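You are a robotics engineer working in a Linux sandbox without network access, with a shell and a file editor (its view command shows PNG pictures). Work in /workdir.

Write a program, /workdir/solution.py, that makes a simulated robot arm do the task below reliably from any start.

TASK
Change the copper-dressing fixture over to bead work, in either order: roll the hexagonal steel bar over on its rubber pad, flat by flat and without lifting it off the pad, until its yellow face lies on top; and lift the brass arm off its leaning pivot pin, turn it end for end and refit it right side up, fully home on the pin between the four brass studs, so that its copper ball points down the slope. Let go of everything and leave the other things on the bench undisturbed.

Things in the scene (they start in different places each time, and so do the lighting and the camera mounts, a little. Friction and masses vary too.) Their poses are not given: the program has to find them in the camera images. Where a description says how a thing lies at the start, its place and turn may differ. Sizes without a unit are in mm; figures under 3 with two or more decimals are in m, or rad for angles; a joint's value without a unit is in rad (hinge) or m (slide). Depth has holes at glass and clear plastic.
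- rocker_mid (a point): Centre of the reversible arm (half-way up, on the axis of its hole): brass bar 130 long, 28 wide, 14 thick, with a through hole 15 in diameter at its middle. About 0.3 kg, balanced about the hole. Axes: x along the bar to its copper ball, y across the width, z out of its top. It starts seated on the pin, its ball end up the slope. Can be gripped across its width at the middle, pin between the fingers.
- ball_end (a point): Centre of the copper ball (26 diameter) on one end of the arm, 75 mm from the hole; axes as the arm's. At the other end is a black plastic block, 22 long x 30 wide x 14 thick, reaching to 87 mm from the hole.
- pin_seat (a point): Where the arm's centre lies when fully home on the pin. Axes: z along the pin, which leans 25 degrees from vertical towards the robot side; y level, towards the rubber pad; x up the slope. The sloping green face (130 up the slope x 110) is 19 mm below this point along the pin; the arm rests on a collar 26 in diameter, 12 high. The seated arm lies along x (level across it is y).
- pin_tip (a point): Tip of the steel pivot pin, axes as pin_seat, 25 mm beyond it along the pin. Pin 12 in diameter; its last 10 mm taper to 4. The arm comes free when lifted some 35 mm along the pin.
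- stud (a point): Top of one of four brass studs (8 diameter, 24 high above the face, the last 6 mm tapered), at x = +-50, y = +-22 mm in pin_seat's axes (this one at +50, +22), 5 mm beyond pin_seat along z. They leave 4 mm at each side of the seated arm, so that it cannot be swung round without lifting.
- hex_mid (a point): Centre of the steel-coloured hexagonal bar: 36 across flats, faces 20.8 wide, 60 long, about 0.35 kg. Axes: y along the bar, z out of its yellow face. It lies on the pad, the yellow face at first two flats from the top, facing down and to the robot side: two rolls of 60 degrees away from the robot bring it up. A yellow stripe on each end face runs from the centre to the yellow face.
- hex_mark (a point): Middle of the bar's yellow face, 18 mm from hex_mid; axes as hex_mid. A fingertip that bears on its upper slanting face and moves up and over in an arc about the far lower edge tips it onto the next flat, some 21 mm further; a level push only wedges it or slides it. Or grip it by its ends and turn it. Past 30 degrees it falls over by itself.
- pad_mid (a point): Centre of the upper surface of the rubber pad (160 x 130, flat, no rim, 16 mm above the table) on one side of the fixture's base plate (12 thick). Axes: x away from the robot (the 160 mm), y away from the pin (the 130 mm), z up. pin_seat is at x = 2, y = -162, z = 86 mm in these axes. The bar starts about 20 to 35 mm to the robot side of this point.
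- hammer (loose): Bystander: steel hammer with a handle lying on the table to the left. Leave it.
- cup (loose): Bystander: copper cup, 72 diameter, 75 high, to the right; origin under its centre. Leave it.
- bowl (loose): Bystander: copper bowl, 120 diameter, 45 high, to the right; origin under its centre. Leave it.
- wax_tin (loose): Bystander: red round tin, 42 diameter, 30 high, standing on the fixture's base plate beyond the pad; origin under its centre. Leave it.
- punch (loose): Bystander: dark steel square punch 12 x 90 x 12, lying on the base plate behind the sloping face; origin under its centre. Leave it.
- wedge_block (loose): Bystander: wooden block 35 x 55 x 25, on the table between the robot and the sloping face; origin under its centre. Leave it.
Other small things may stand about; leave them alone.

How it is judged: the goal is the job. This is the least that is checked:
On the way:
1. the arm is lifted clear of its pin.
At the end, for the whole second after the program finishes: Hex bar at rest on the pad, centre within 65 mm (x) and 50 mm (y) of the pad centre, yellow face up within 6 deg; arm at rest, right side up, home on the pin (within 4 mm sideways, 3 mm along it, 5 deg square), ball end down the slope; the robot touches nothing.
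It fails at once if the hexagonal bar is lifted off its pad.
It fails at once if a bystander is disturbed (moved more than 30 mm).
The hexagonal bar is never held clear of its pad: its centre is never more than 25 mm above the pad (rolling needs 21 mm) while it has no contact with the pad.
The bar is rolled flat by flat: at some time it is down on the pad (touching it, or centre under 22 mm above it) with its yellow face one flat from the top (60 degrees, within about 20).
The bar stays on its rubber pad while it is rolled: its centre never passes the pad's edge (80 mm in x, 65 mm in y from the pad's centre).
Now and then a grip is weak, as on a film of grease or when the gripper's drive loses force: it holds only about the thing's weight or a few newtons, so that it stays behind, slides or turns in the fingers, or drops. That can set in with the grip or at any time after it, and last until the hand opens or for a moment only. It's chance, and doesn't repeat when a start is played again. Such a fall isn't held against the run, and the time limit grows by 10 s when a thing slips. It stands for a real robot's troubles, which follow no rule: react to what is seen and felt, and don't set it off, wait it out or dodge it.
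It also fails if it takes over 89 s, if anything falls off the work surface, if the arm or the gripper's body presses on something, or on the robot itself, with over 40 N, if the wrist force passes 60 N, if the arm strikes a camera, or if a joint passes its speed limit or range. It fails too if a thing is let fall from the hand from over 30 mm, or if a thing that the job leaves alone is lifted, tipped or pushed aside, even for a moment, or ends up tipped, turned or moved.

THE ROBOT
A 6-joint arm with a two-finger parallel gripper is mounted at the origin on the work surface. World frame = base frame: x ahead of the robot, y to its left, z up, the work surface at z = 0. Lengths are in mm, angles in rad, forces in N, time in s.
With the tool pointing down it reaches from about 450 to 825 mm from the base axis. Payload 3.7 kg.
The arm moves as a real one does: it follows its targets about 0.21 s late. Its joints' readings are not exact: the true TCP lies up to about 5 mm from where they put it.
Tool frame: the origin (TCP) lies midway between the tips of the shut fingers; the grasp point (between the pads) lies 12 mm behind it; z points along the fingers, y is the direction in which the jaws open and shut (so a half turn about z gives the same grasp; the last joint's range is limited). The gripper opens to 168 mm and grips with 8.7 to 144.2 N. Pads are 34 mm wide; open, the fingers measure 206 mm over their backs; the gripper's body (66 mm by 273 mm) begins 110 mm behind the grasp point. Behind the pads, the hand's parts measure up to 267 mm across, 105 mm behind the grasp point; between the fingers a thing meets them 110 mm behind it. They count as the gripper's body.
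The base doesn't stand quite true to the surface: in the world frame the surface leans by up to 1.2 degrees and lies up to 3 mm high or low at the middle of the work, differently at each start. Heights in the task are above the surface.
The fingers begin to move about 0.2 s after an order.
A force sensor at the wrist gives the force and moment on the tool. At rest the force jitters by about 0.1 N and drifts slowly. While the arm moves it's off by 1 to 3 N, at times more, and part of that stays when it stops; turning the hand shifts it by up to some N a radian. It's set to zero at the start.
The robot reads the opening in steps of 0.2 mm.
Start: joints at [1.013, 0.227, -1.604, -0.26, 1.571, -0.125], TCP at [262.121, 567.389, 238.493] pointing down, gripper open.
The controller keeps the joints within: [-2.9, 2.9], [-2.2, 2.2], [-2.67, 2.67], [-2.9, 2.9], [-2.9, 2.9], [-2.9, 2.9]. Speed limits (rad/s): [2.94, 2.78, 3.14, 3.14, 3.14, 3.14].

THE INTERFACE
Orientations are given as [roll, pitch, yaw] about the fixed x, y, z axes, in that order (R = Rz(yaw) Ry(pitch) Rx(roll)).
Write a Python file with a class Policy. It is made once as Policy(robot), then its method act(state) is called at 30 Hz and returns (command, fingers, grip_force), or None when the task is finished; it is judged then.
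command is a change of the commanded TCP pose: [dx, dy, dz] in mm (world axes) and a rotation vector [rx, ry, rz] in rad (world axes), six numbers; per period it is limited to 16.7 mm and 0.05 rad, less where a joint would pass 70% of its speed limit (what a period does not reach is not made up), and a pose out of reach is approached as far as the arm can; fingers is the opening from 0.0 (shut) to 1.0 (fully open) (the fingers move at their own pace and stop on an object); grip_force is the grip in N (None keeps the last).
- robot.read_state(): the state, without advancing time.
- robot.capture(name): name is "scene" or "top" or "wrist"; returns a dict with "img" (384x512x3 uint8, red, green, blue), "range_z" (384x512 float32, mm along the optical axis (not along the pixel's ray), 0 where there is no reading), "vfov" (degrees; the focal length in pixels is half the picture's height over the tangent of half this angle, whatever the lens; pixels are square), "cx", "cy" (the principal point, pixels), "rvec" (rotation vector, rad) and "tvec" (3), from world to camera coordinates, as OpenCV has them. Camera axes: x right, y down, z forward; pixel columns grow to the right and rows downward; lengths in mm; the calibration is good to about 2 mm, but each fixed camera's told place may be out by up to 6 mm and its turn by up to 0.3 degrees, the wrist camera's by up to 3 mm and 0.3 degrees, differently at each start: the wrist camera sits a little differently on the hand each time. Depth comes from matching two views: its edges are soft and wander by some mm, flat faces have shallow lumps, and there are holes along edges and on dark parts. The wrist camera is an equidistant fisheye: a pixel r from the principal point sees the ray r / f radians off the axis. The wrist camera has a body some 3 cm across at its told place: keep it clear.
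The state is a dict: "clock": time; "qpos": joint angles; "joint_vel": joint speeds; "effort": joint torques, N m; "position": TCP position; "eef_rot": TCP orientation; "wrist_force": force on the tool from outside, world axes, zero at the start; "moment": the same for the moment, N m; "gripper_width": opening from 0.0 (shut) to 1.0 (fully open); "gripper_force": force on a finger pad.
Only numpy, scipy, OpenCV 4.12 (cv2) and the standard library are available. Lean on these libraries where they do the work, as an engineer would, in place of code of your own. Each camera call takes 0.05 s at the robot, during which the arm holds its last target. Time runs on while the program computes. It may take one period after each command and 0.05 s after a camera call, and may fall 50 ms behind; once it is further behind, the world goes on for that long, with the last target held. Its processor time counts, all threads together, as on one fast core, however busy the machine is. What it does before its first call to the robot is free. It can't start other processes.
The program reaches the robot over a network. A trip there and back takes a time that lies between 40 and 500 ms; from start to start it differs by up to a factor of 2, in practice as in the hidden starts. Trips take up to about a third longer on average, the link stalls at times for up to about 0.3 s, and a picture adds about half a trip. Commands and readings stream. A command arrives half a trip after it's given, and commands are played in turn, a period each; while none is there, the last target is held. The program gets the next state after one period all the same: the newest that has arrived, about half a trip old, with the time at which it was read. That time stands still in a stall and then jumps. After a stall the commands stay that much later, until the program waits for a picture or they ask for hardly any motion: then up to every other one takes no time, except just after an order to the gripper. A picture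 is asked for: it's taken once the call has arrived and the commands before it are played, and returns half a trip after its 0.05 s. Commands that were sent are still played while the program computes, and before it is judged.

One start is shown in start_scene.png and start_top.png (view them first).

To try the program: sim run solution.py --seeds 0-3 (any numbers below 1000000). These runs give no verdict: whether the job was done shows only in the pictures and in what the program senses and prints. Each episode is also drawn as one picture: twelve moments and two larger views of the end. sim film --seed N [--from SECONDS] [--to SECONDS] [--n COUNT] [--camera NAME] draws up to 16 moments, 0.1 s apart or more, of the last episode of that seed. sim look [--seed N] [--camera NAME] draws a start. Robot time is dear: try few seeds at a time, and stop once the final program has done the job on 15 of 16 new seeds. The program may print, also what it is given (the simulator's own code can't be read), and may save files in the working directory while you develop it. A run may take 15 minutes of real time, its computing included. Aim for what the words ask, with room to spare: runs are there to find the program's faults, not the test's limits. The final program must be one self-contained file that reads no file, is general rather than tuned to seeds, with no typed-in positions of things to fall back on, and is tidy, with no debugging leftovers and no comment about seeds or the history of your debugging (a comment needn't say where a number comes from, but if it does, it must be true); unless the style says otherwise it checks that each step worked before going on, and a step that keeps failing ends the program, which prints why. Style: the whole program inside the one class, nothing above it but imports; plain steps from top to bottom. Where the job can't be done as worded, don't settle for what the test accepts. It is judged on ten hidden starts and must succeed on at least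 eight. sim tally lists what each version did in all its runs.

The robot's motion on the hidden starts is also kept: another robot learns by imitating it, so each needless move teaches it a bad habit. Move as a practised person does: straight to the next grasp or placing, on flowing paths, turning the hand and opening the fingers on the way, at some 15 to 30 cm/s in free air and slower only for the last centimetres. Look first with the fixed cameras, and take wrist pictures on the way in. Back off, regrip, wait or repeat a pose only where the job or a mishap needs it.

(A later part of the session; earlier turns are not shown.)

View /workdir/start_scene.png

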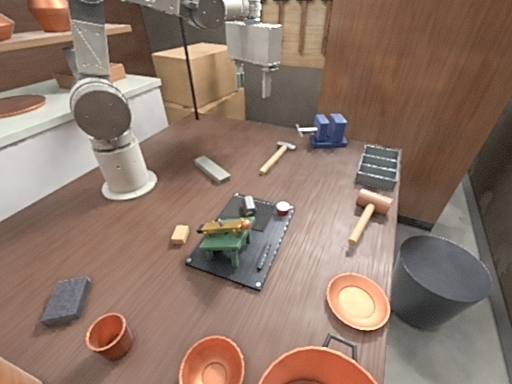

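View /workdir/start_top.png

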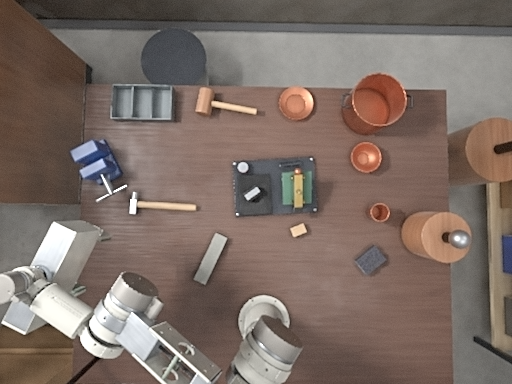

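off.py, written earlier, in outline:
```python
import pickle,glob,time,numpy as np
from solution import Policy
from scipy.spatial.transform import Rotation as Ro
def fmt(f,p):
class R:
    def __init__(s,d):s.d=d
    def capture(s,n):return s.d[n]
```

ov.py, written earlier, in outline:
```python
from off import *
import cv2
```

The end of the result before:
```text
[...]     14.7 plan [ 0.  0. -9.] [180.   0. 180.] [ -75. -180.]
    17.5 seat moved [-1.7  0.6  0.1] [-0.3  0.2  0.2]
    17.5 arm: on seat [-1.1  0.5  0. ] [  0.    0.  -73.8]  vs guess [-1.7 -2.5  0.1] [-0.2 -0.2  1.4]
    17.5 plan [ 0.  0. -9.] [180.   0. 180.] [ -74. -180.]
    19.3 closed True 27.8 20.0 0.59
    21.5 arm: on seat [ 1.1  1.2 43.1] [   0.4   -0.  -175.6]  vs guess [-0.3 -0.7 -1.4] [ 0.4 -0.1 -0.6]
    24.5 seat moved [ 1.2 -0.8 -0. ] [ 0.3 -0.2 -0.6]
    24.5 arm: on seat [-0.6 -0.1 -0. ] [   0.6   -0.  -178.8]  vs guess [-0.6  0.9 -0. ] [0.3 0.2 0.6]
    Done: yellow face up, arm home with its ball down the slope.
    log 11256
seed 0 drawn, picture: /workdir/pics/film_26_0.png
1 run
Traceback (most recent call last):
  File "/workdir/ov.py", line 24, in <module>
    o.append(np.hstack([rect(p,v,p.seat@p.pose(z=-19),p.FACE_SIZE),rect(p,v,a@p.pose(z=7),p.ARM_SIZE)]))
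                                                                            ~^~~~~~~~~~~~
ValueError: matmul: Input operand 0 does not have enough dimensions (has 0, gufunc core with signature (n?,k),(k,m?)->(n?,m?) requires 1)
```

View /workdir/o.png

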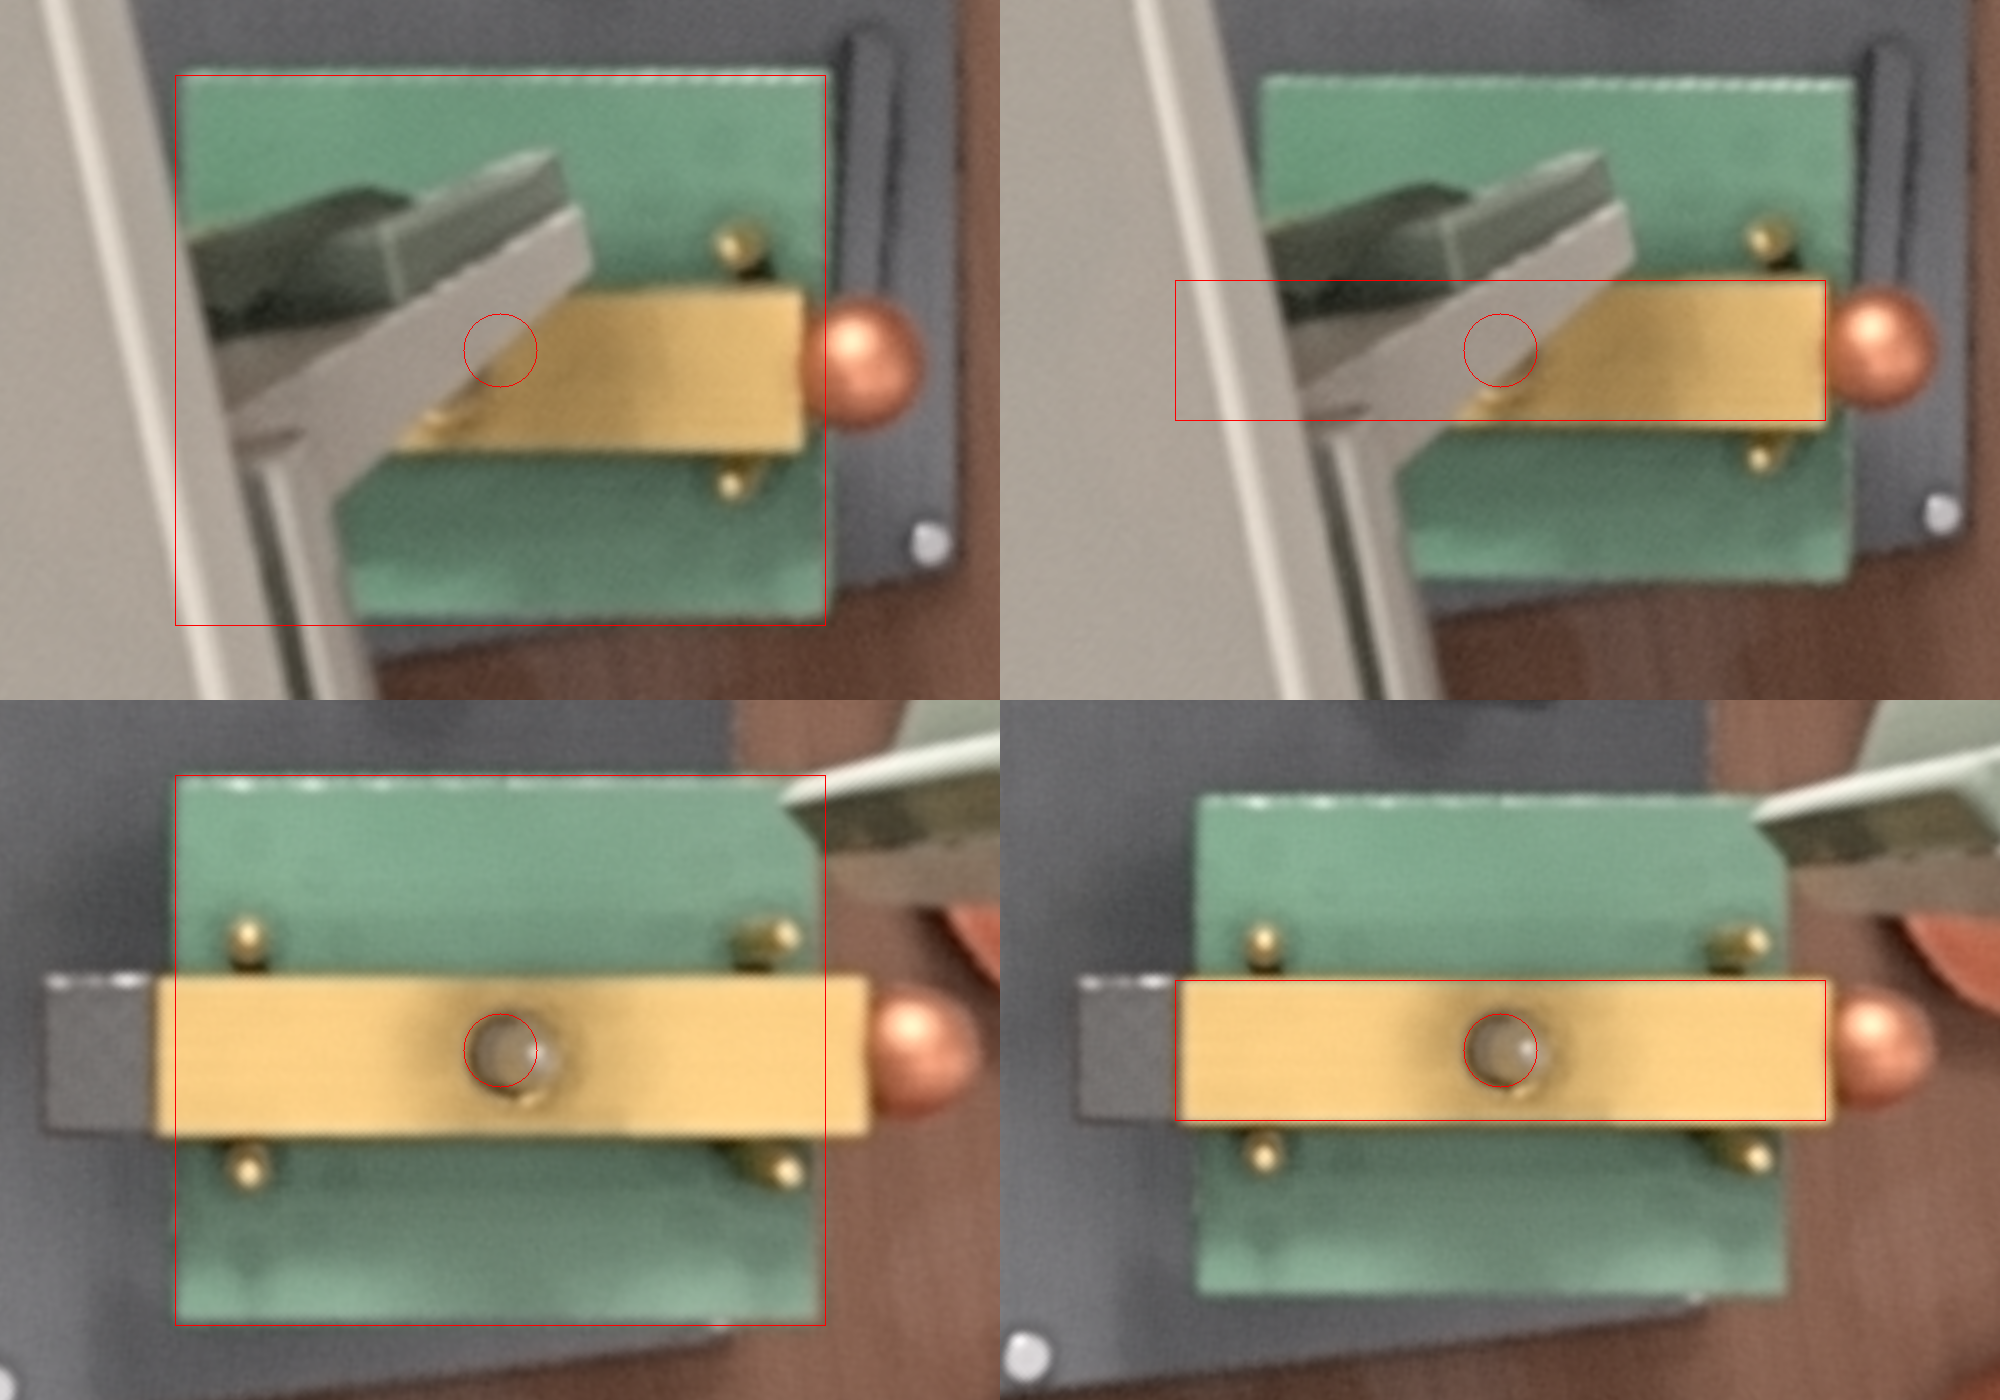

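View /workdir/pics/film_26_0.png

```bash
cd /workdir; cat > tr.py <<'E'
import sys
from off import *
log,pics,ev=pickle.load(open(f'logs/{sys.argv[1]}.pkl','rb'));a,b=float(sys.argv[2]),float(sys.argv[3]);st=int(sys.argv[4]) if len(sys.argv)>4 else 3
for l in log[::st]:
    if a<=l['clock']<=b:
        S=l['seat'] if l['seat'] is not None else np.eye(4)
        print(f"{l['clock']:.2f}",Policy.within(S,l['position']),Policy.within(S,l['target'][:3,3]),'F',l['wrist_force']@S[:3,:3],f"w {l['gripper_width']*168:.1f} g {l['gripper_force']:.1f} q3 {l['qpos'][2]:.2f} q6 {l['qpos'][5]:.2f}")
E
python3 tr.py 11256 3 25 4
cat > ov2.py <<'E'
import sys
from ov import *
log,pics,ev=pickle.load(open(f'logs/{sys.argv[1]}.pkl','rb'))
d={'wrist':pics[0][1],'top':pics[1][1],'st':log[0]};p,b=start(d);o=[]
for k,g,r,seat in ev:
    d['wrist']=pics[k][1];v=p.look('wrist');v.shot=pics[k][1];p.seat=seat;p.find_seat(v);a=p.find_arm(v,g);print(k,fmt(seat,p.seat),fmt(p.seat,a))
    im=v.shot['img'][...,::-1].copy();m=im.copy();m[v.green]=(0,255,0);m[v.yellow]=(0,0,255)
    o.append(np.hstack([im[:300],m[:300],rect(p,v,p.seat@p.pose(z=-19),p.FACE_SIZE,2.5,(90,60)),rect(p,v,(g if a is None else a)@p.pose(z=7),p.ARM_SIZE,2.5,(90,60))]))
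cv2.imwrite('o.png',np.vstack(o[:7]))
E
python3 ov2.py 11256
```

View /workdir/o.png

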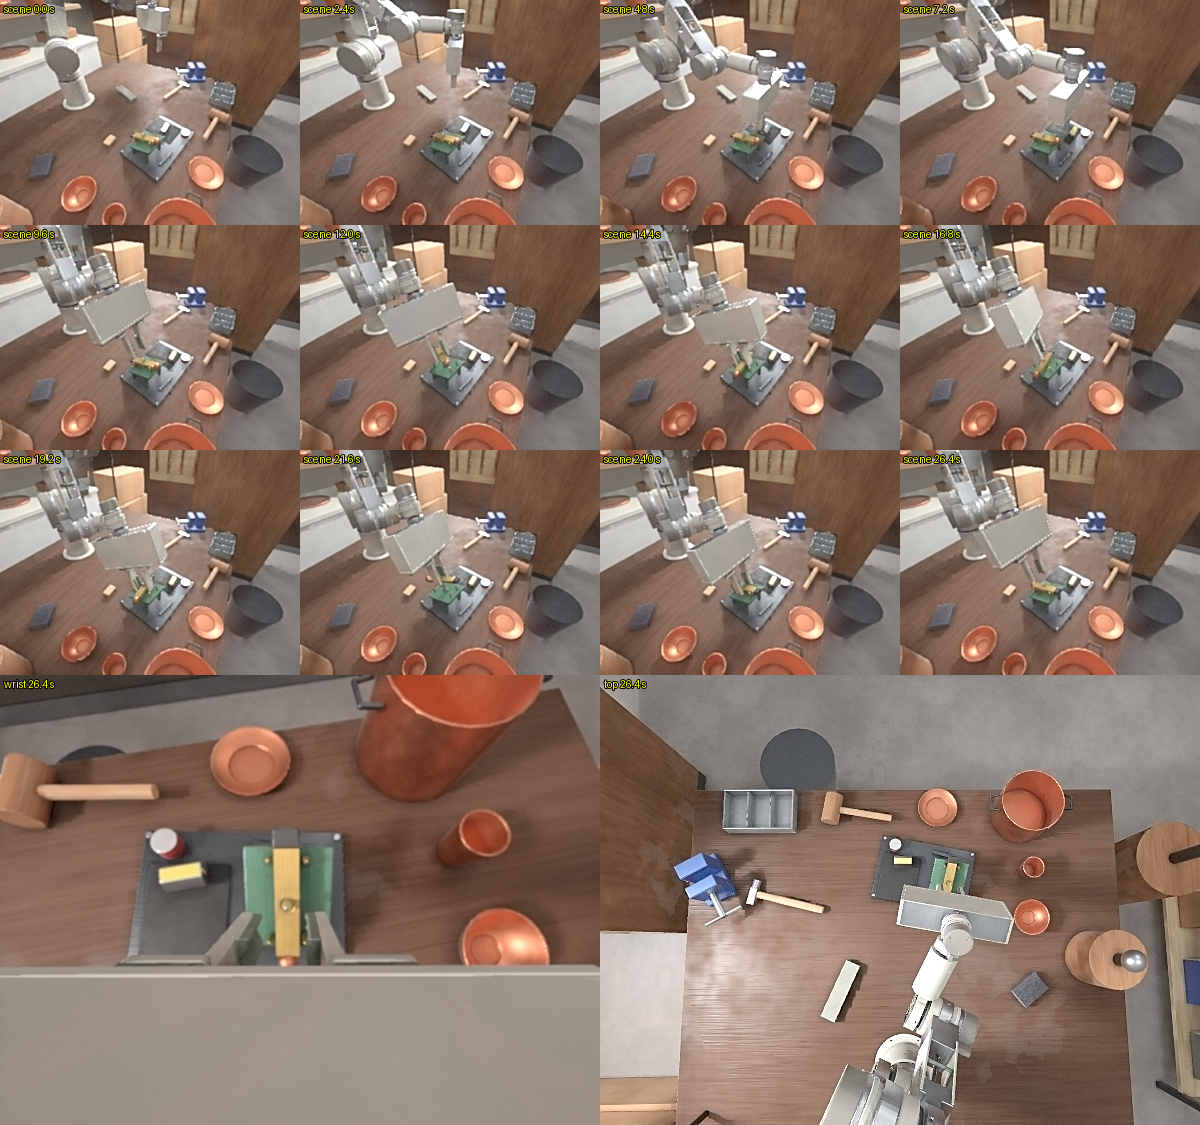

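```text
3.34 [575.8   8.9  92.3] [579.5   5.4  91.6] F [ 1.4 -2.8 -1.3] w 8.0 g 0.0 q3 -2.01 q6 -0.07
3.48 [578.6   7.3  93.4] [582.5   5.3  82.1] F [ 0.6 -0.4 -0. ] w 8.0 g 0.0 q3 -2.00 q6 -0.07
3.61 [579.8   7.1  94. ] [588.3   5.1  63.6] F [ 0.2 -0.2 -0.2] w 8.0 g 0.0 q3 -2.00 q6 -0.07
3.74 [582.1   6.2  90.3] [593.2   5.   47.2] F [ 0.1 -1.   1.2] w 8.0 g 0.0 q3 -2.00 q6 -0.07
3.87 [585.9   5.7  77.4] [595.8   5.1  36.9] F [ 1.6 -0.4  0.5] w 8.0 g 0.0 q3 -2.00 q6 -0.08
4.02 [589.5   5.3  57. ] [598.7   5.2  30.7] F [0.3 0.3 0. ] w 8.0 g 0.0 q3 -1.99 q6 -0.08
4.14 [592.5   5.2  44. ] [602.3   5.2  32.1] F [ 0.9 -2.1 -1.3] w 8.0 g 0.0 q3 -1.99 q6 -0.08
4.28 [595.9   5.4  34.9] [605.1   5.   36.4] F [ 0.7 -0.7 -0.7] w 8.0 g 0.0 q3 -1.98 q6 -0.08
4.41 [599.3   5.2  32.1] [608.2   4.9  40.8] F [-0.2 -0.1 -1.5] w 8.0 g 0.0 q3 -1.97 q6 -0.08
4.55 [603.1   4.9  34.5] [611.7   4.8  44.7] F [-2.8  0.7  0.7] w 8.0 g 1.9 q3 -1.96 q6 -0.08
4.66 [605.6   4.8  37.7] [615.7   4.7  48.2] F [-2.2 -0.5  1. ] w 8.0 g 1.5 q3 -1.95 q6 -0.08
4.81 [609.6   4.8  42.7] [618.7   4.6  50.4] F [ 0.1 -1.2 -0.5] w 8.0 g 0.1 q3 -1.94 q6 -0.08
4.95 [613.3   4.8  46.5] [616.9   4.6  48.2] F [ 0.7 -0.5 -0.3] w 8.0 g 0.0 q3 -1.92 q6 -0.08
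5.08 [616.8   4.8  49.6] [615.4   4.8  42. ] F [ 1.  -1.1 -0.6] w 8.0 g 0.0 q3 -1.91 q6 -0.08
5.21 [618.5   4.8  51.1] [615.3   4.9  34.6] F [ 0.4 -1.  -0.3] w 8.0 g 0.0 q3 -1.90 q6 -0.08
5.34 [617.7   4.8  48.4] [615.4   5.   31.4] F [ 0.7 -0.7  0.7] w 8.0 g 0.0 q3 -1.90 q6 -0.08
5.47 [616.1   5.   41.3] [615.4   5.   31.2] F [ 0.4 -0.7  0.3] w 8.0 g 0.0 q3 -1.91 q6 -0.08
5.86 [615.5   5.2  31.8] [615.6   5.   31.1] F [ 0.8 -0.6  0. ] w 8.0 g 0.0 q3 -1.92 q6 -0.08
6.01 [615.6   5.2  32. ] [618.8   4.8  30.2] F [ 0.8 -0.6 -0. ] w 8.0 g 0.0 q3 -1.92 q6 -0.08
6.14 [615.6   5.2  31.9] [623.    4.6  32. ] F [ 0.8 -0.6  0.2] w 8.0 g 0.0 q3 -1.92 q6 -0.08
6.25 [616.4   5.1  31.4] [625.9   4.5  36.4] F [-0.3 -0.9 -0.2] w 8.0 g 0.0 q3 -1.91 q6 -0.08
6.39 [620.2   4.9  31.1] [628.9   4.4  40.7] F [ 0.8 -0.8 -0.5] w 8.0 g 0.0 q3 -1.90 q6 -0.08
6.53 [623.2   4.8  33. ] [632.4   4.2  44.6] F [-3.8 -1.3  1.3] w 8.0 g 2.0 q3 -1.88 q6 -0.08
6.67 [626.2   4.7  37.2] [636.3   4.1  48.2] F [-0.5 -0.5  0.1] w 8.0 g 0.9 q3 -1.87 q6 -0.08
6.79 [629.9   4.5  42. ] [639.6   4.   52.6] F [ 0.2 -1.  -0.5] w 8.0 g 0.2 q3 -1.86 q6 -0.08
6.93 [633.8   4.4  46.2] [638.4   3.8  62.9] F [ 0.4 -0.5  0.4] w 8.0 g 0.0 q3 -1.84 q6 -0.08
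7.07 [637.3   4.3  49.7] [635.2   3.6  75.8] F [ 0.7 -0.8  0.1] w 8.0 g 0.0 q3 -1.83 q6 -0.08
7.19 [638.2   4.3  54.4] [632.2   3.4  87.9] F [ 1.1 -0.4 -0.4] w 8.0 g 0.0 q3 -1.82 q6 -0.08
7.33 [637.1   4.4  66.7] [630.9   3.3  93.1] F [ 1.2 -1.2 -0.8] w 8.0 g 0.0 q3 -1.82 q6 -0.08
7.46 [636.1   4.3  80.6] [630.8   3.3  93.3] F [0.7 0.4 0.7] w 8.0 g 0.0 q3 -1.82 q6 -0.08
7.81 [ -3.9 149.4 -15.8] [ -3.9 148.3 -14.9] F [ 0.7 -0.1 -0.9] w 8.0 g 0.0 q3 -1.82 q6 -0.08
7.97 [ -4.5 149.3 -16. ] [ -0.7 136.2  -1.1] F [ 0.7 -0.5 -0.5] w 8.0 g 0.0 q3 -1.82 q6 -0.08
8.11 [ -4.6 148.9 -15.6] [  4.7 112.8  24. ] F [ 0.9 -0.1 -0.7] w 8.0 g 0.0 q3 -1.82 q6 -0.08
8.22 [ -4.8 146.3 -12.8] [ 4.7 89.3 37.3] F [-0.   1.4 -1.4] w 16.4 g 0.0 q3 -1.82 q6 -0.09
8.36 [ -1.5 131.9   3. ] [ 1.1 66.5 42.3] F [ 0.4 -2.  -1.3] w 37.1 g 0.0 q3 -1.83 q6 -0.11
8.52 [  7.5 106.6  28. ] [-2.7 43.9 47. ] F [1.5 1.  1.4] w 41.8 g 0.0 q3 -1.88 q6 -0.15
8.62 [ 8.1 89.5 37.2] [-6.5 21.3 51.6] F [ 2.3 -2.1 -0.5] w 42.0 g 0.0 q3 -1.96 q6 -0.16
8.76 [ 4.  65.2 43.5] [-9.4  3.5 55.3] F [ 3.   0.6 -0.8] w 42.0 g 0.0 q3 -2.09 q6 -0.18
8.91 [-0.3 39.6 48.5] [-10.   0.  56.] F [ 0.8 -1.7 -0.2] w 42.0 g 0.0 q3 -2.23 q6 -0.19
9.35 [-10.6  -0.9  54.3] [-10.1  -0.   50.2] F [ 1.1 -0.9 -0.1] w 42.0 g 0.0 q3 -2.41 q6 -0.21
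9.45 [-9.7 -0.2 55.1] [-5.9  0.3 34.6] F [ 1.  -0.6  0.3] w 42.0 g 0.0 q3 -2.41 q6 -0.21
9.62 [-9.7  0.3 53.7] [-2.2  0.5 18.3] F [ 1.2 -0.8  0.6] w 42.0 g 0.0 q3 -2.41 q6 -0.21
9.75 [-7.8  0.4 47.9] [-1.7  0.4  7.9] F [ 0.6 -1.4  1.3] w 42.0 g 0.0 q3 -2.40 q6 -0.20
9.89 [-4.1  0.7 33.2] [-1.7  0.3 -1.4] F [ 0.2 -0.9  0.5] w 42.0 g 0.0 q3 -2.37 q6 -0.19
10.02 [-4.   1.5 17.8] [-1.7  0.2 -8. ] F [-0.3  0.4 -1.7] w 42.0 g 0.0 q3 -2.35 q6 -0.18
10.12 [-3.6  1.6  8.5] [-1.7  0.2 -9. ] F [ 0.8  0.  -1.1] w 42.0 g 0.0 q3 -2.33 q6 -0.18
10.28 [-2.7  1.1 -1.9] [-1.7  0.2 -9. ] F [ 0.7 -1.3 -0.3] w 42.0 g 0.0 q3 -2.31 q6 -0.17
10.41 [-2.8  0.7 -7.3] [-1.7  0.2 -9. ] F [ 0.3 -0.5 -0.3] w 42.0 g 0.0 q3 -2.30 q6 -0.17
10.55 [-1.7  0.5 -8.1] [-1.7  0.2 -9. ] F [ 1.2 -0.6 -0. ] w 40.2 g 0.0 q3 -2.30 q6 -0.17
10.68 [-0.8  0.1 -7.7] [-1.7  0.2 -8.7] F [ 0.8 -1.2 -2.4] w 28.0 g 19.9 q3 -2.30 q6 -0.17
10.81 [-0.8  0.1 -7.8] [-1.7  0.2 -3.3] F [-2.3 -0.7  8. ] w 28.0 g 20.0 q3 -2.30 q6 -0.17
10.94 [-0.8  0.1 -7.8] [-1.7  0.2  7. ] F [-3.1 -0.4 10.7] w 28.0 g 20.0 q3 -2.30 q6 -0.17
11.08 [-0.9  0.1 -6.9] [-1.7  0.2 17.6] F [ 6.4 -5.2 -6.1] w 28.0 g 19.9 q3 -2.30 q6 -0.17
11.21 [-0.9  0.1 -0.9] [-1.6  0.2 28. ] F [ 4.2 -3.2 -5.1] w 28.0 g 19.9 q3 -2.31 q6 -0.17
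11.33 [-0.8  0.3  8.1] [-0.8  0.1 33.6] F [ 2.1 -3.1 -3.7] w 28.0 g 19.9 q3 -2.32 q6 -0.17
11.48 [-0.9  0.8 19.8] [-0.  0. 34.] F [-1.1 -0.6 -3.8] w 28.0 g 19.9 q3 -2.34 q6 -0.17
11.61 [-0.1  1.  29. ] [ 0. -0. 34.] F [-0.9 -1.2 -1.7] w 28.0 g 19.9 q3 -2.35 q6 -0.15
11.75 [ 1.4  0.6 34.5] [ 0. -0. 34.] F [ 0.6 -2.2 -2. ] w 28.0 g 19.9 q3 -2.36 q6 -0.04
11.89 [ 1.1  0.2 34.9] [ 0. -0. 34.] F [-0.2 -2.5 -3.7] w 28.0 g 19.9 q3 -2.36 q6 0.13
12.00 [ 0.7  0.4 34.6] [ 0. -0. 34.] F [-0.2 -2.1 -3.9] w 28.0 g 19.9 q3 -2.36 q6 0.28
12.16 [ 0.6  0.5 34.5] [ 0. -0. 34.] F [-0.6 -1.2 -3.8] w 28.0 g 19.9 q3 -2.36 q6 0.49
12.29 [ 0.5  0.5 34.5] [ 0. -0. 34.] F [-0.8 -1.1 -3.2] w 28.0 g 19.9 q3 -2.36 q6 0.68
12.41 [ 0.4  0.5 34.5] [-0. -0. 34.] F [-1.8 -0.9 -2.6] w 28.0 g 19.9 q3 -2.36 q6 0.84
12.79 [ 0.3  0.5 34.4] [-0.2 -0.4 32.3] F [-1.  -1.5 -2.7] w 28.0 g 19.9 q3 -2.36 q6 1.10
12.94 [ 0.3  0.5 34.4] [-0.6 -1.1 27.9] F [-0.7 -1.8 -2.7] w 28.0 g 19.9 q3 -2.36 q6 1.11
13.06 [-0.   0.4 34.1] [-0.7 -1.2 23.8] F [-0.9 -1.7 -2.5] w 28.0 g 19.9 q3 -2.36 q6 1.11
13.21 [ 0.3 -0.5 31.9] [-0.7 -1.2 19.8] F [-0.3 -2.  -2.3] w 28.0 g 19.9 q3 -2.35 q6 1.10
13.34 [-0.5 -1.3 27.2] [-0.7 -1.2 15.8] F [-0.8 -2.1 -2.9] w 28.0 g 19.9 q3 -2.34 q6 1.10
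13.44 [-0.9 -1.2 23.9] [-0.7 -1.2 11.4] F [-1.3 -1.3 -2.1] w 28.0 g 19.9 q3 -2.34 q6 1.10
13.60 [-0.8 -1.  19.1] [-0.7 -1.2  6.2] F [-1.2 -1.7 -3.1] w 28.0 g 19.9 q3 -2.33 q6 1.10
13.73 [-0.5 -1.  15.3] [-0.7 -1.2  0.9] F [-1.  -1.7 -2.4] w 28.0 g 19.9 q3 -2.33 q6 1.10
13.88 [-0.3 -1.  10.2] [-0.7 -1.2 -4.2] F [-1.4 -2.3 -2.4] w 28.0 g 19.9 q3 -2.32 q6 1.10
14.02 [-0.4 -1.   4.9] [-0.7 -1.2 -6.9] F [-1.2 -1.8 -2.1] w 28.0 g 19.9 q3 -2.31 q6 1.10
14.13 [-0.5 -1.   0.2] [-0.7 -1.2 -7. ] F [-1.  -1.7 -2.7] w 28.0 g 19.9 q3 -2.30 q6 1.10
14.25 [-0.8 -0.9 -4. ] [-0.7 -1.2 -7. ] F [-0.8 -1.9 -3.2] w 28.0 g 19.9 q3 -2.30 q6 1.10
14.40 [-1.  -0.9 -6.4] [-0.7 -1.2 -7. ] F [-0.8 -2.1 -3.2] w 28.0 g 19.9 q3 -2.29 q6 1.10
14.53 [-0.2 -1.  -6.2] [-0.7 -1.2 -7. ] F [-0.5 -1.8 -2.5] w 28.0 g 19.9 q3 -2.29 q6 1.10
14.66 [-0.  -1.1 -6.1] [-0.7 -1.2 -7. ] F [-1.4 -2.1 -2.1] w 28.2 g 2.2 q3 -2.29 q6 1.10
14.81 [ 0.4 -1.1 -5.9] [-0.7 -1.2 -5.7] F [ 0.6 -1.7  0.1] w 40.6 g 0.0 q3 -2.29 q6 1.10
14.95 [ 0.2 -1.1 -6.1] [-0.5 -1.1  5.1] F [ 0.3 -1.9 -0.1] w 42.0 g 0.0 q3 -2.29 q6 1.10
15.07 [ 0.2 -1.1 -6.2] [-0.3 -1.2 19.1] F [ 0.4 -1.8 -0.1] w 42.0 g 0.0 q3 -2.29 q6 1.10
15.22 [-1.6 -0.5 -2.8] [-0.2 -1.5 24.7] F [ 0.2 -1.6 -1.9] w 42.0 g 0.0 q3 -2.30 q6 1.10
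15.34 [-0.6 -0.5  9.1] [ 0.  -2.1 26.7] F [-0.7 -2.2 -0.7] w 42.0 g 0.0 q3 -2.32 q6 1.09
15.46 [ 2.2 -0.9 20.8] [ 0.2 -2.6 28.6] F [ 1.4 -0.5  1.7] w 42.0 g 0.0 q3 -2.33 q6 1.03
15.61 [ 2.7 -1.3 27. ] [ 0.4 -3.1 30.6] F [ 1.9 -1.8  0. ] w 42.0 g 0.0 q3 -2.34 q6 0.87
15.74 [ 1.7 -1.7 28.6] [ 0.5 -3.6 32.6] F [ 2.4 -1.1 -0.2] w 42.0 g 0.0 q3 -2.34 q6 0.70
15.84 [ 1.6 -2.1 30. ] [ 0.7 -4.1 34.6] F [ 1.2 -0.6 -0.4] w 42.0 g 0.0 q3 -2.34 q6 0.56
16.01 [ 1.8 -2.7 32.4] [ 0.9 -4.6 36.5] F [ 0.7 -1.2  1.3] w 42.0 g 0.0 q3 -2.35 q6 0.33
16.13 [ 1.9 -3.2 34.3] [ 1.  -5.1 38.5] F [ 1.1 -0.9 -1.1] w 42.0 g 0.0 q3 -2.35 q6 0.15
16.28 [ 2.1 -3.8 36.5] [ 1.2 -5.6 40.5] F [ 1.3 -1.6 -0.5] w 42.0 g 0.0 q3 -2.35 q6 -0.06
16.40 [ 2.2 -4.2 38.2] [ 1.4 -6.1 42.4] F [ 0.2 -1.9  1. ] w 42.0 g 0.0 q3 -2.35 q6 -0.22
16.55 [ 2.4 -4.8 40.3] [ 1.6 -6.7 44.4] F [ 0.1 -0.4 -0.1] w 42.0 g 0.0 q3 -2.35 q6 -0.43
16.68 [ 2.6 -5.2 42.1] [ 1.7 -7.2 46.4] F [0.4 0.5 0.9] w 42.0 g 0.0 q3 -2.36 q6 -0.59
16.81 [ 2.7 -5.7 43.9] [ 1.9 -7.7 48.4] F [1.3 0.2 0.5] w 42.0 g 0.0 q3 -2.36 q6 -0.77
16.94 [ 2.9 -6.2 45.9] [ 2.1 -8.2 50.3] F [ 0.6 -0.8 -0.8] w 42.0 g 0.0 q3 -2.36 q6 -0.96
17.07 [ 3.1 -6.7 47.9] [ 2.3 -8.7 52.3] F [ 1.7 -0.9  0.3] w 42.0 g 0.0 q3 -2.36 q6 -1.14
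17.21 [ 3.2 -7.2 49.8] [ 2.4 -9.2 54.3] F [ 0.1 -0.5 -0.8] w 42.0 g 0.0 q3 -2.36 q6 -1.33
17.35 [ 3.4 -7.8 51.9] [ 2.6 -9.6 55.7] F [-0.5 -0.2 -0.8] w 42.0 g 0.0 q3 -2.37 q6 -1.53
17.47 [ 3.6 -8.2 53.7] [ 2.6 -9.7 56. ] F [-0.   0.2 -1.1] w 42.0 g 0.0 q3 -2.37 q6 -1.70
17.94 [  5.3 -10.1  57.2] [ 3.6 -9.5 52.4] F [-0.5  0.3  0.1] w 42.0 g 0.0 q3 -2.37 q6 -2.05
18.07 [  5.1 -10.2  57.1] [ 1.5 -4.9 36.9] F [-0.3  0.3  0.4] w 42.0 g 0.0 q3 -2.37 q6 -2.05
18.20 [  4.7 -10.2  55.7] [-0.6 -0.5 20.1] F [-0.6 -1.2  0.5] w 42.0 g 0.0 q3 -2.37 q6 -2.06
18.32 [ 4.4 -8.5 49.3] [-1.1  0.5  9.2] F [-0.1 -0.2  1.8] w 42.0 g 0.0 q3 -2.37 q6 -2.06
18.38 [ 3.4 -6.6 43. ] [-1.1  0.5 -0.1] F [1.1 0.4 2. ] w 42.0 g 0.0 q3 -2.36 q6 -2.06
18.59 [-3.4  0.1 16.4] [-1.1  0.5 -7.4] F [-1.5  0.7 -0.4] w 42.0 g 0.0 q3 -2.34 q6 -2.05
18.71 [-2.8  0.6 10.8] [-1.1  0.5 -9. ] F [-0.8  0.4  0. ] w 42.0 g 0.0 q3 -2.34 q6 -2.05
18.83 [0.3 0.3 6. ] [-1.1  0.5 -9. ] F [-0.5  1.1  1. ] w 42.0 g 0.0 q3 -2.32 q6 -2.05
19.00 [-1.4  0.5 -5. ] [-1.1  0.5 -9. ] F [-0.9 -1.  -1. ] w 42.0 g 0.0 q3 -2.31 q6 -2.05
19.14 [-1.8  0.7 -8.5] [-1.1  0.5 -9. ] F [-0.8 -0.3 -0.4] w 42.0 g 0.0 q3 -2.30 q6 -2.05
19.26 [-0.6  0.6 -8. ] [-1.1  0.5 -9. ] F [-0.8  0.   0.3] w 34.6 g 0.0 q3 -2.30 q6 -2.05
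19.38 [-0.4  0.5 -7.9] [-1.1  0.5 -8.1] F [-1.7 -0.1  0.1] w 27.8 g 20.0 q3 -2.30 q6 -2.05
19.54 [-0.4  0.5 -7.9] [-1.1  0.5 -0.9] F [-4.4  0.1  7.6] w 27.8 g 20.0 q3 -2.30 q6 -2.05
19.65 [-0.3  0.5 -7.9] [-1.1  0.5  9.7] F [-4.2  0.3  7.5] w 27.8 g 20.0 q3 -2.30 q6 -2.05
19.79 [-0.5  0.6 -7.8] [-1.1  0.5 20.3] F [-1.7 -0.1 -3.3] w 27.8 g 20.0 q3 -2.30 q6 -2.05
19.93 [-1.2  0.7 -3.2] [-1.   0.4 30.2] F [ 0.6 -2.6 -3.9] w 27.8 g 20.0 q3 -2.31 q6 -2.05
20.07 [-0.6  1.   7.8] [-0.5  0.2 33.9] F [-1.9  0.2 -4. ] w 27.8 g 20.0 q3 -2.33 q6 -2.05
20.20 [ 0.2  0.9 19. ] [-0.  0. 34.] F [-1.7 -0.5 -2.2] w 27.8 g 20.0 q3 -2.34 q6 -2.05
20.32 [ 0.7  0.8 28.5] [ 0. -0. 34.] F [-1.8  0.2 -2.7] w 27.8 g 20.0 q3 -2.35 q6 -2.03
20.46 [ 1.8  0.5 34.8] [ 0. -0. 34.] F [-2.1  0.1 -1.8] w 27.8 g 20.0 q3 -2.36 q6 -1.94
20.60 [ 1.6  0.4 35.8] [ 0. -0. 34.] F [-0.7  0.1 -3.3] w 27.8 g 20.0 q3 -2.36 q6 -1.78
20.73 [ 1.1  0.4 35.5] [ 0. -0. 34.] F [-3.1 -0.1 -3.6] w 27.8 g 20.0 q3 -2.36 q6 -1.60
20.87 [ 1.   0.4 35.5] [ 0. -0. 34.] F [-0.9 -0.1 -3.2] w 27.8 g 20.0 q3 -2.36 q6 -1.42
20.98 [ 0.9  0.4 35.4] [ 0. -0. 34.] F [-1.  -1.3 -3.1] w 27.8 g 20.0 q3 -2.36 q6 -1.25
21.10 [ 0.9  0.4 35.4] [ 0. -0. 34.] F [ 0.1  0.3 -3. ] w 27.8 g 20.0 q3 -2.36 q6 -1.09
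21.27 [ 0.8  0.4 35.4] [ 0. -0. 34.] F [ 0.1  0.3 -2.7] w 27.8 g 20.0 q3 -2.36 q6 -0.86
21.40 [ 0.8  0.4 35.4] [ 0. -0. 34.] F [-0.9  0.9 -3.1] w 27.8 g 20.0 q3 -2.36 q6 -0.67
21.84 [ 0.9  0.4 35.5] [-0.  -0.  33.8] F [ 0.3 -0.2 -2.6] w 27.8 g 20.0 q3 -2.36 q6 -0.23
21.98 [ 1.   0.4 35.5] [-0.1 -0.3 31.2] F [-0.5 -0.7 -2.3] w 27.8 g 20.0 q3 -2.36 q6 -0.21
22.12 [ 0.5  0.3 34.9] [-0.3 -0.7 26.7] F [-0.3 -0.8 -2.5] w 27.8 g 20.0 q3 -2.36 q6 -0.20
22.15 [ 0.5  0.3 34.7] [-0.3 -0.7 22.7] F [-0.6 -0.6 -2.7] w 27.8 g 20.0 q3 -2.36 q6 -0.20
22.38 [-0.6 -0.1 30. ] [-0.3 -0.7 18.7] F [-0.4 -0.1 -2.9] w 27.8 g 20.0 q3 -2.36 q6 -0.21
22.52 [-1.3 -0.4 27.5] [-0.3 -0.7 14.6] F [-0.8 -0.2 -2.9] w 27.8 g 20.0 q3 -2.36 q6 -0.21
22.65 [ 0.4 -0.6 26.7] [-0.3 -0.7 10.1] F [-0.4 -0.8 -1.7] w 27.8 g 20.0 q3 -2.35 q6 -0.21
22.79 [ 0.1 -0.9 22.4] [-0.3 -0.7  4.8] F [-0.4 -0.6 -3. ] w 27.8 g 20.0 q3 -2.35 q6 -0.21
22.92 [-0.3 -1.  18.3] [-0.3 -0.7 -0.5] F [-0.4 -0.5 -2. ] w 27.8 g 20.0 q3 -2.34 q6 -0.21
23.05 [-0.1 -0.7 14.4] [-0.3 -0.7 -5.4] F [-0.5 -1.3 -1.6] w 27.8 g 20.0 q3 -2.34 q6 -0.21
23.17 [ 0.3 -0.4 10.5] [-0.3 -0.7 -7.1] F [-0.5 -0.7 -2.2] w 27.8 g 20.0 q3 -2.33 q6 -0.21
23.32 [ 0.2 -0.5  4.6] [-0.3 -0.7 -7.1] F [ 0.9 -1.3 -2.4] w 27.8 g 20.0 q3 -2.32 q6 -0.21
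23.46 [ 0.1 -0.6 -1. ] [-0.3 -0.7 -7.1] F [ 2. -2. -2.] w 27.8 g 20.0 q3 -2.31 q6 -0.21
23.58 [ 0.  -0.7 -4.9] [-0.3 -0.7 -7.1] F [ 4.6 -2.4 -2.3] w 27.8 g 20.0 q3 -2.31 q6 -0.21
23.71 [ 0.1 -0.6 -6.3] [-0.3 -0.7 -7.1] F [ 3.3 -2.9 -1.7] w 27.8 g 20.0 q3 -2.31 q6 -0.21
23.87 [ 0.1 -0.5 -6.3] [-0.3 -0.7 -7. ] F [ 0.7 -0.5  0.1] w 32.2 g 0.0 q3 -2.31 q6 -0.21
23.99 [ 0.1 -0.4 -6.4] [-0.3 -0.7 -1.8] F [ 0.8 -0.8  0. ] w 41.1 g 0.0 q3 -2.31 q6 -0.21
24.06 [ 0.  -0.4 -6.5] [-0.5 -0.8 13. ] F [ 0.6 -0.8 -0.3] w 41.8 g 0.0 q3 -2.31 q6 -0.21
24.06 [ 0.  -0.4 -6.5] [-3.6 -1.  32.8] F [ 0.6 -0.8 -0.3] w 41.8 g 0.0 q3 -2.31 q6 -0.21
24.39 [ 0.8 -0.  -2.3] [-9.1 -1.2 52.8] F [ 0.6 -0.6  0.7] w 42.0 g 0.0 q3 -2.31 q6 -0.21
24.50 [ 0.5 -0.1 -0.5] [-10.5  -1.2  57.3] F [ 1.3 -1.3 -0.7] w 42.0 g 0.0 q3 -2.31 q6 -0.21
5 [-0.  -0.  -0.1] [0. 0. 0.] [-1.7  0.3  0.1] [-0.9  0.  -0.6]
Traceback (most recent call last):
  File "/workdir/ov2.py", line 8, in <module>
    o.append(np.hstack([im[:300],m[:300],rect(p,v,p.seat@p.pose(z=-19),p.FACE_SIZE,2.5,(90,60)),rect(p,v,(g if a is None else a)@p.pose(z=7),p.ARM_SIZE,2.5,(90,60))]))
                                         ~~~~^^^^^^^^^^^^^^^^^^^^^^^^^^^^^^^^^^^^^^^^^^^^^^^^^^
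  File "/workdir/ov.py", line 10, in rect
    cv2.rectangle(im,(o-h).astype(int),(o+h).astype(int),(0,0,255),1);cv2.circle(im,o,int(7.5*S),(0,0,255),1)
                                                                      ~~~~~~~~~~^^^^^^^^^^^^^^^^^^^^^^^^^^^^^
cv2.error: OpenCV(4.12.0) :-1: error: (-5:Bad argument) in function 'circle'
> Overload resolution failed:
>  - Can't parse 'center'. Sequence item with index 0 has a wrong type
>  - Can't parse 'center'. Sequence item with index 0 has a wrong type
```

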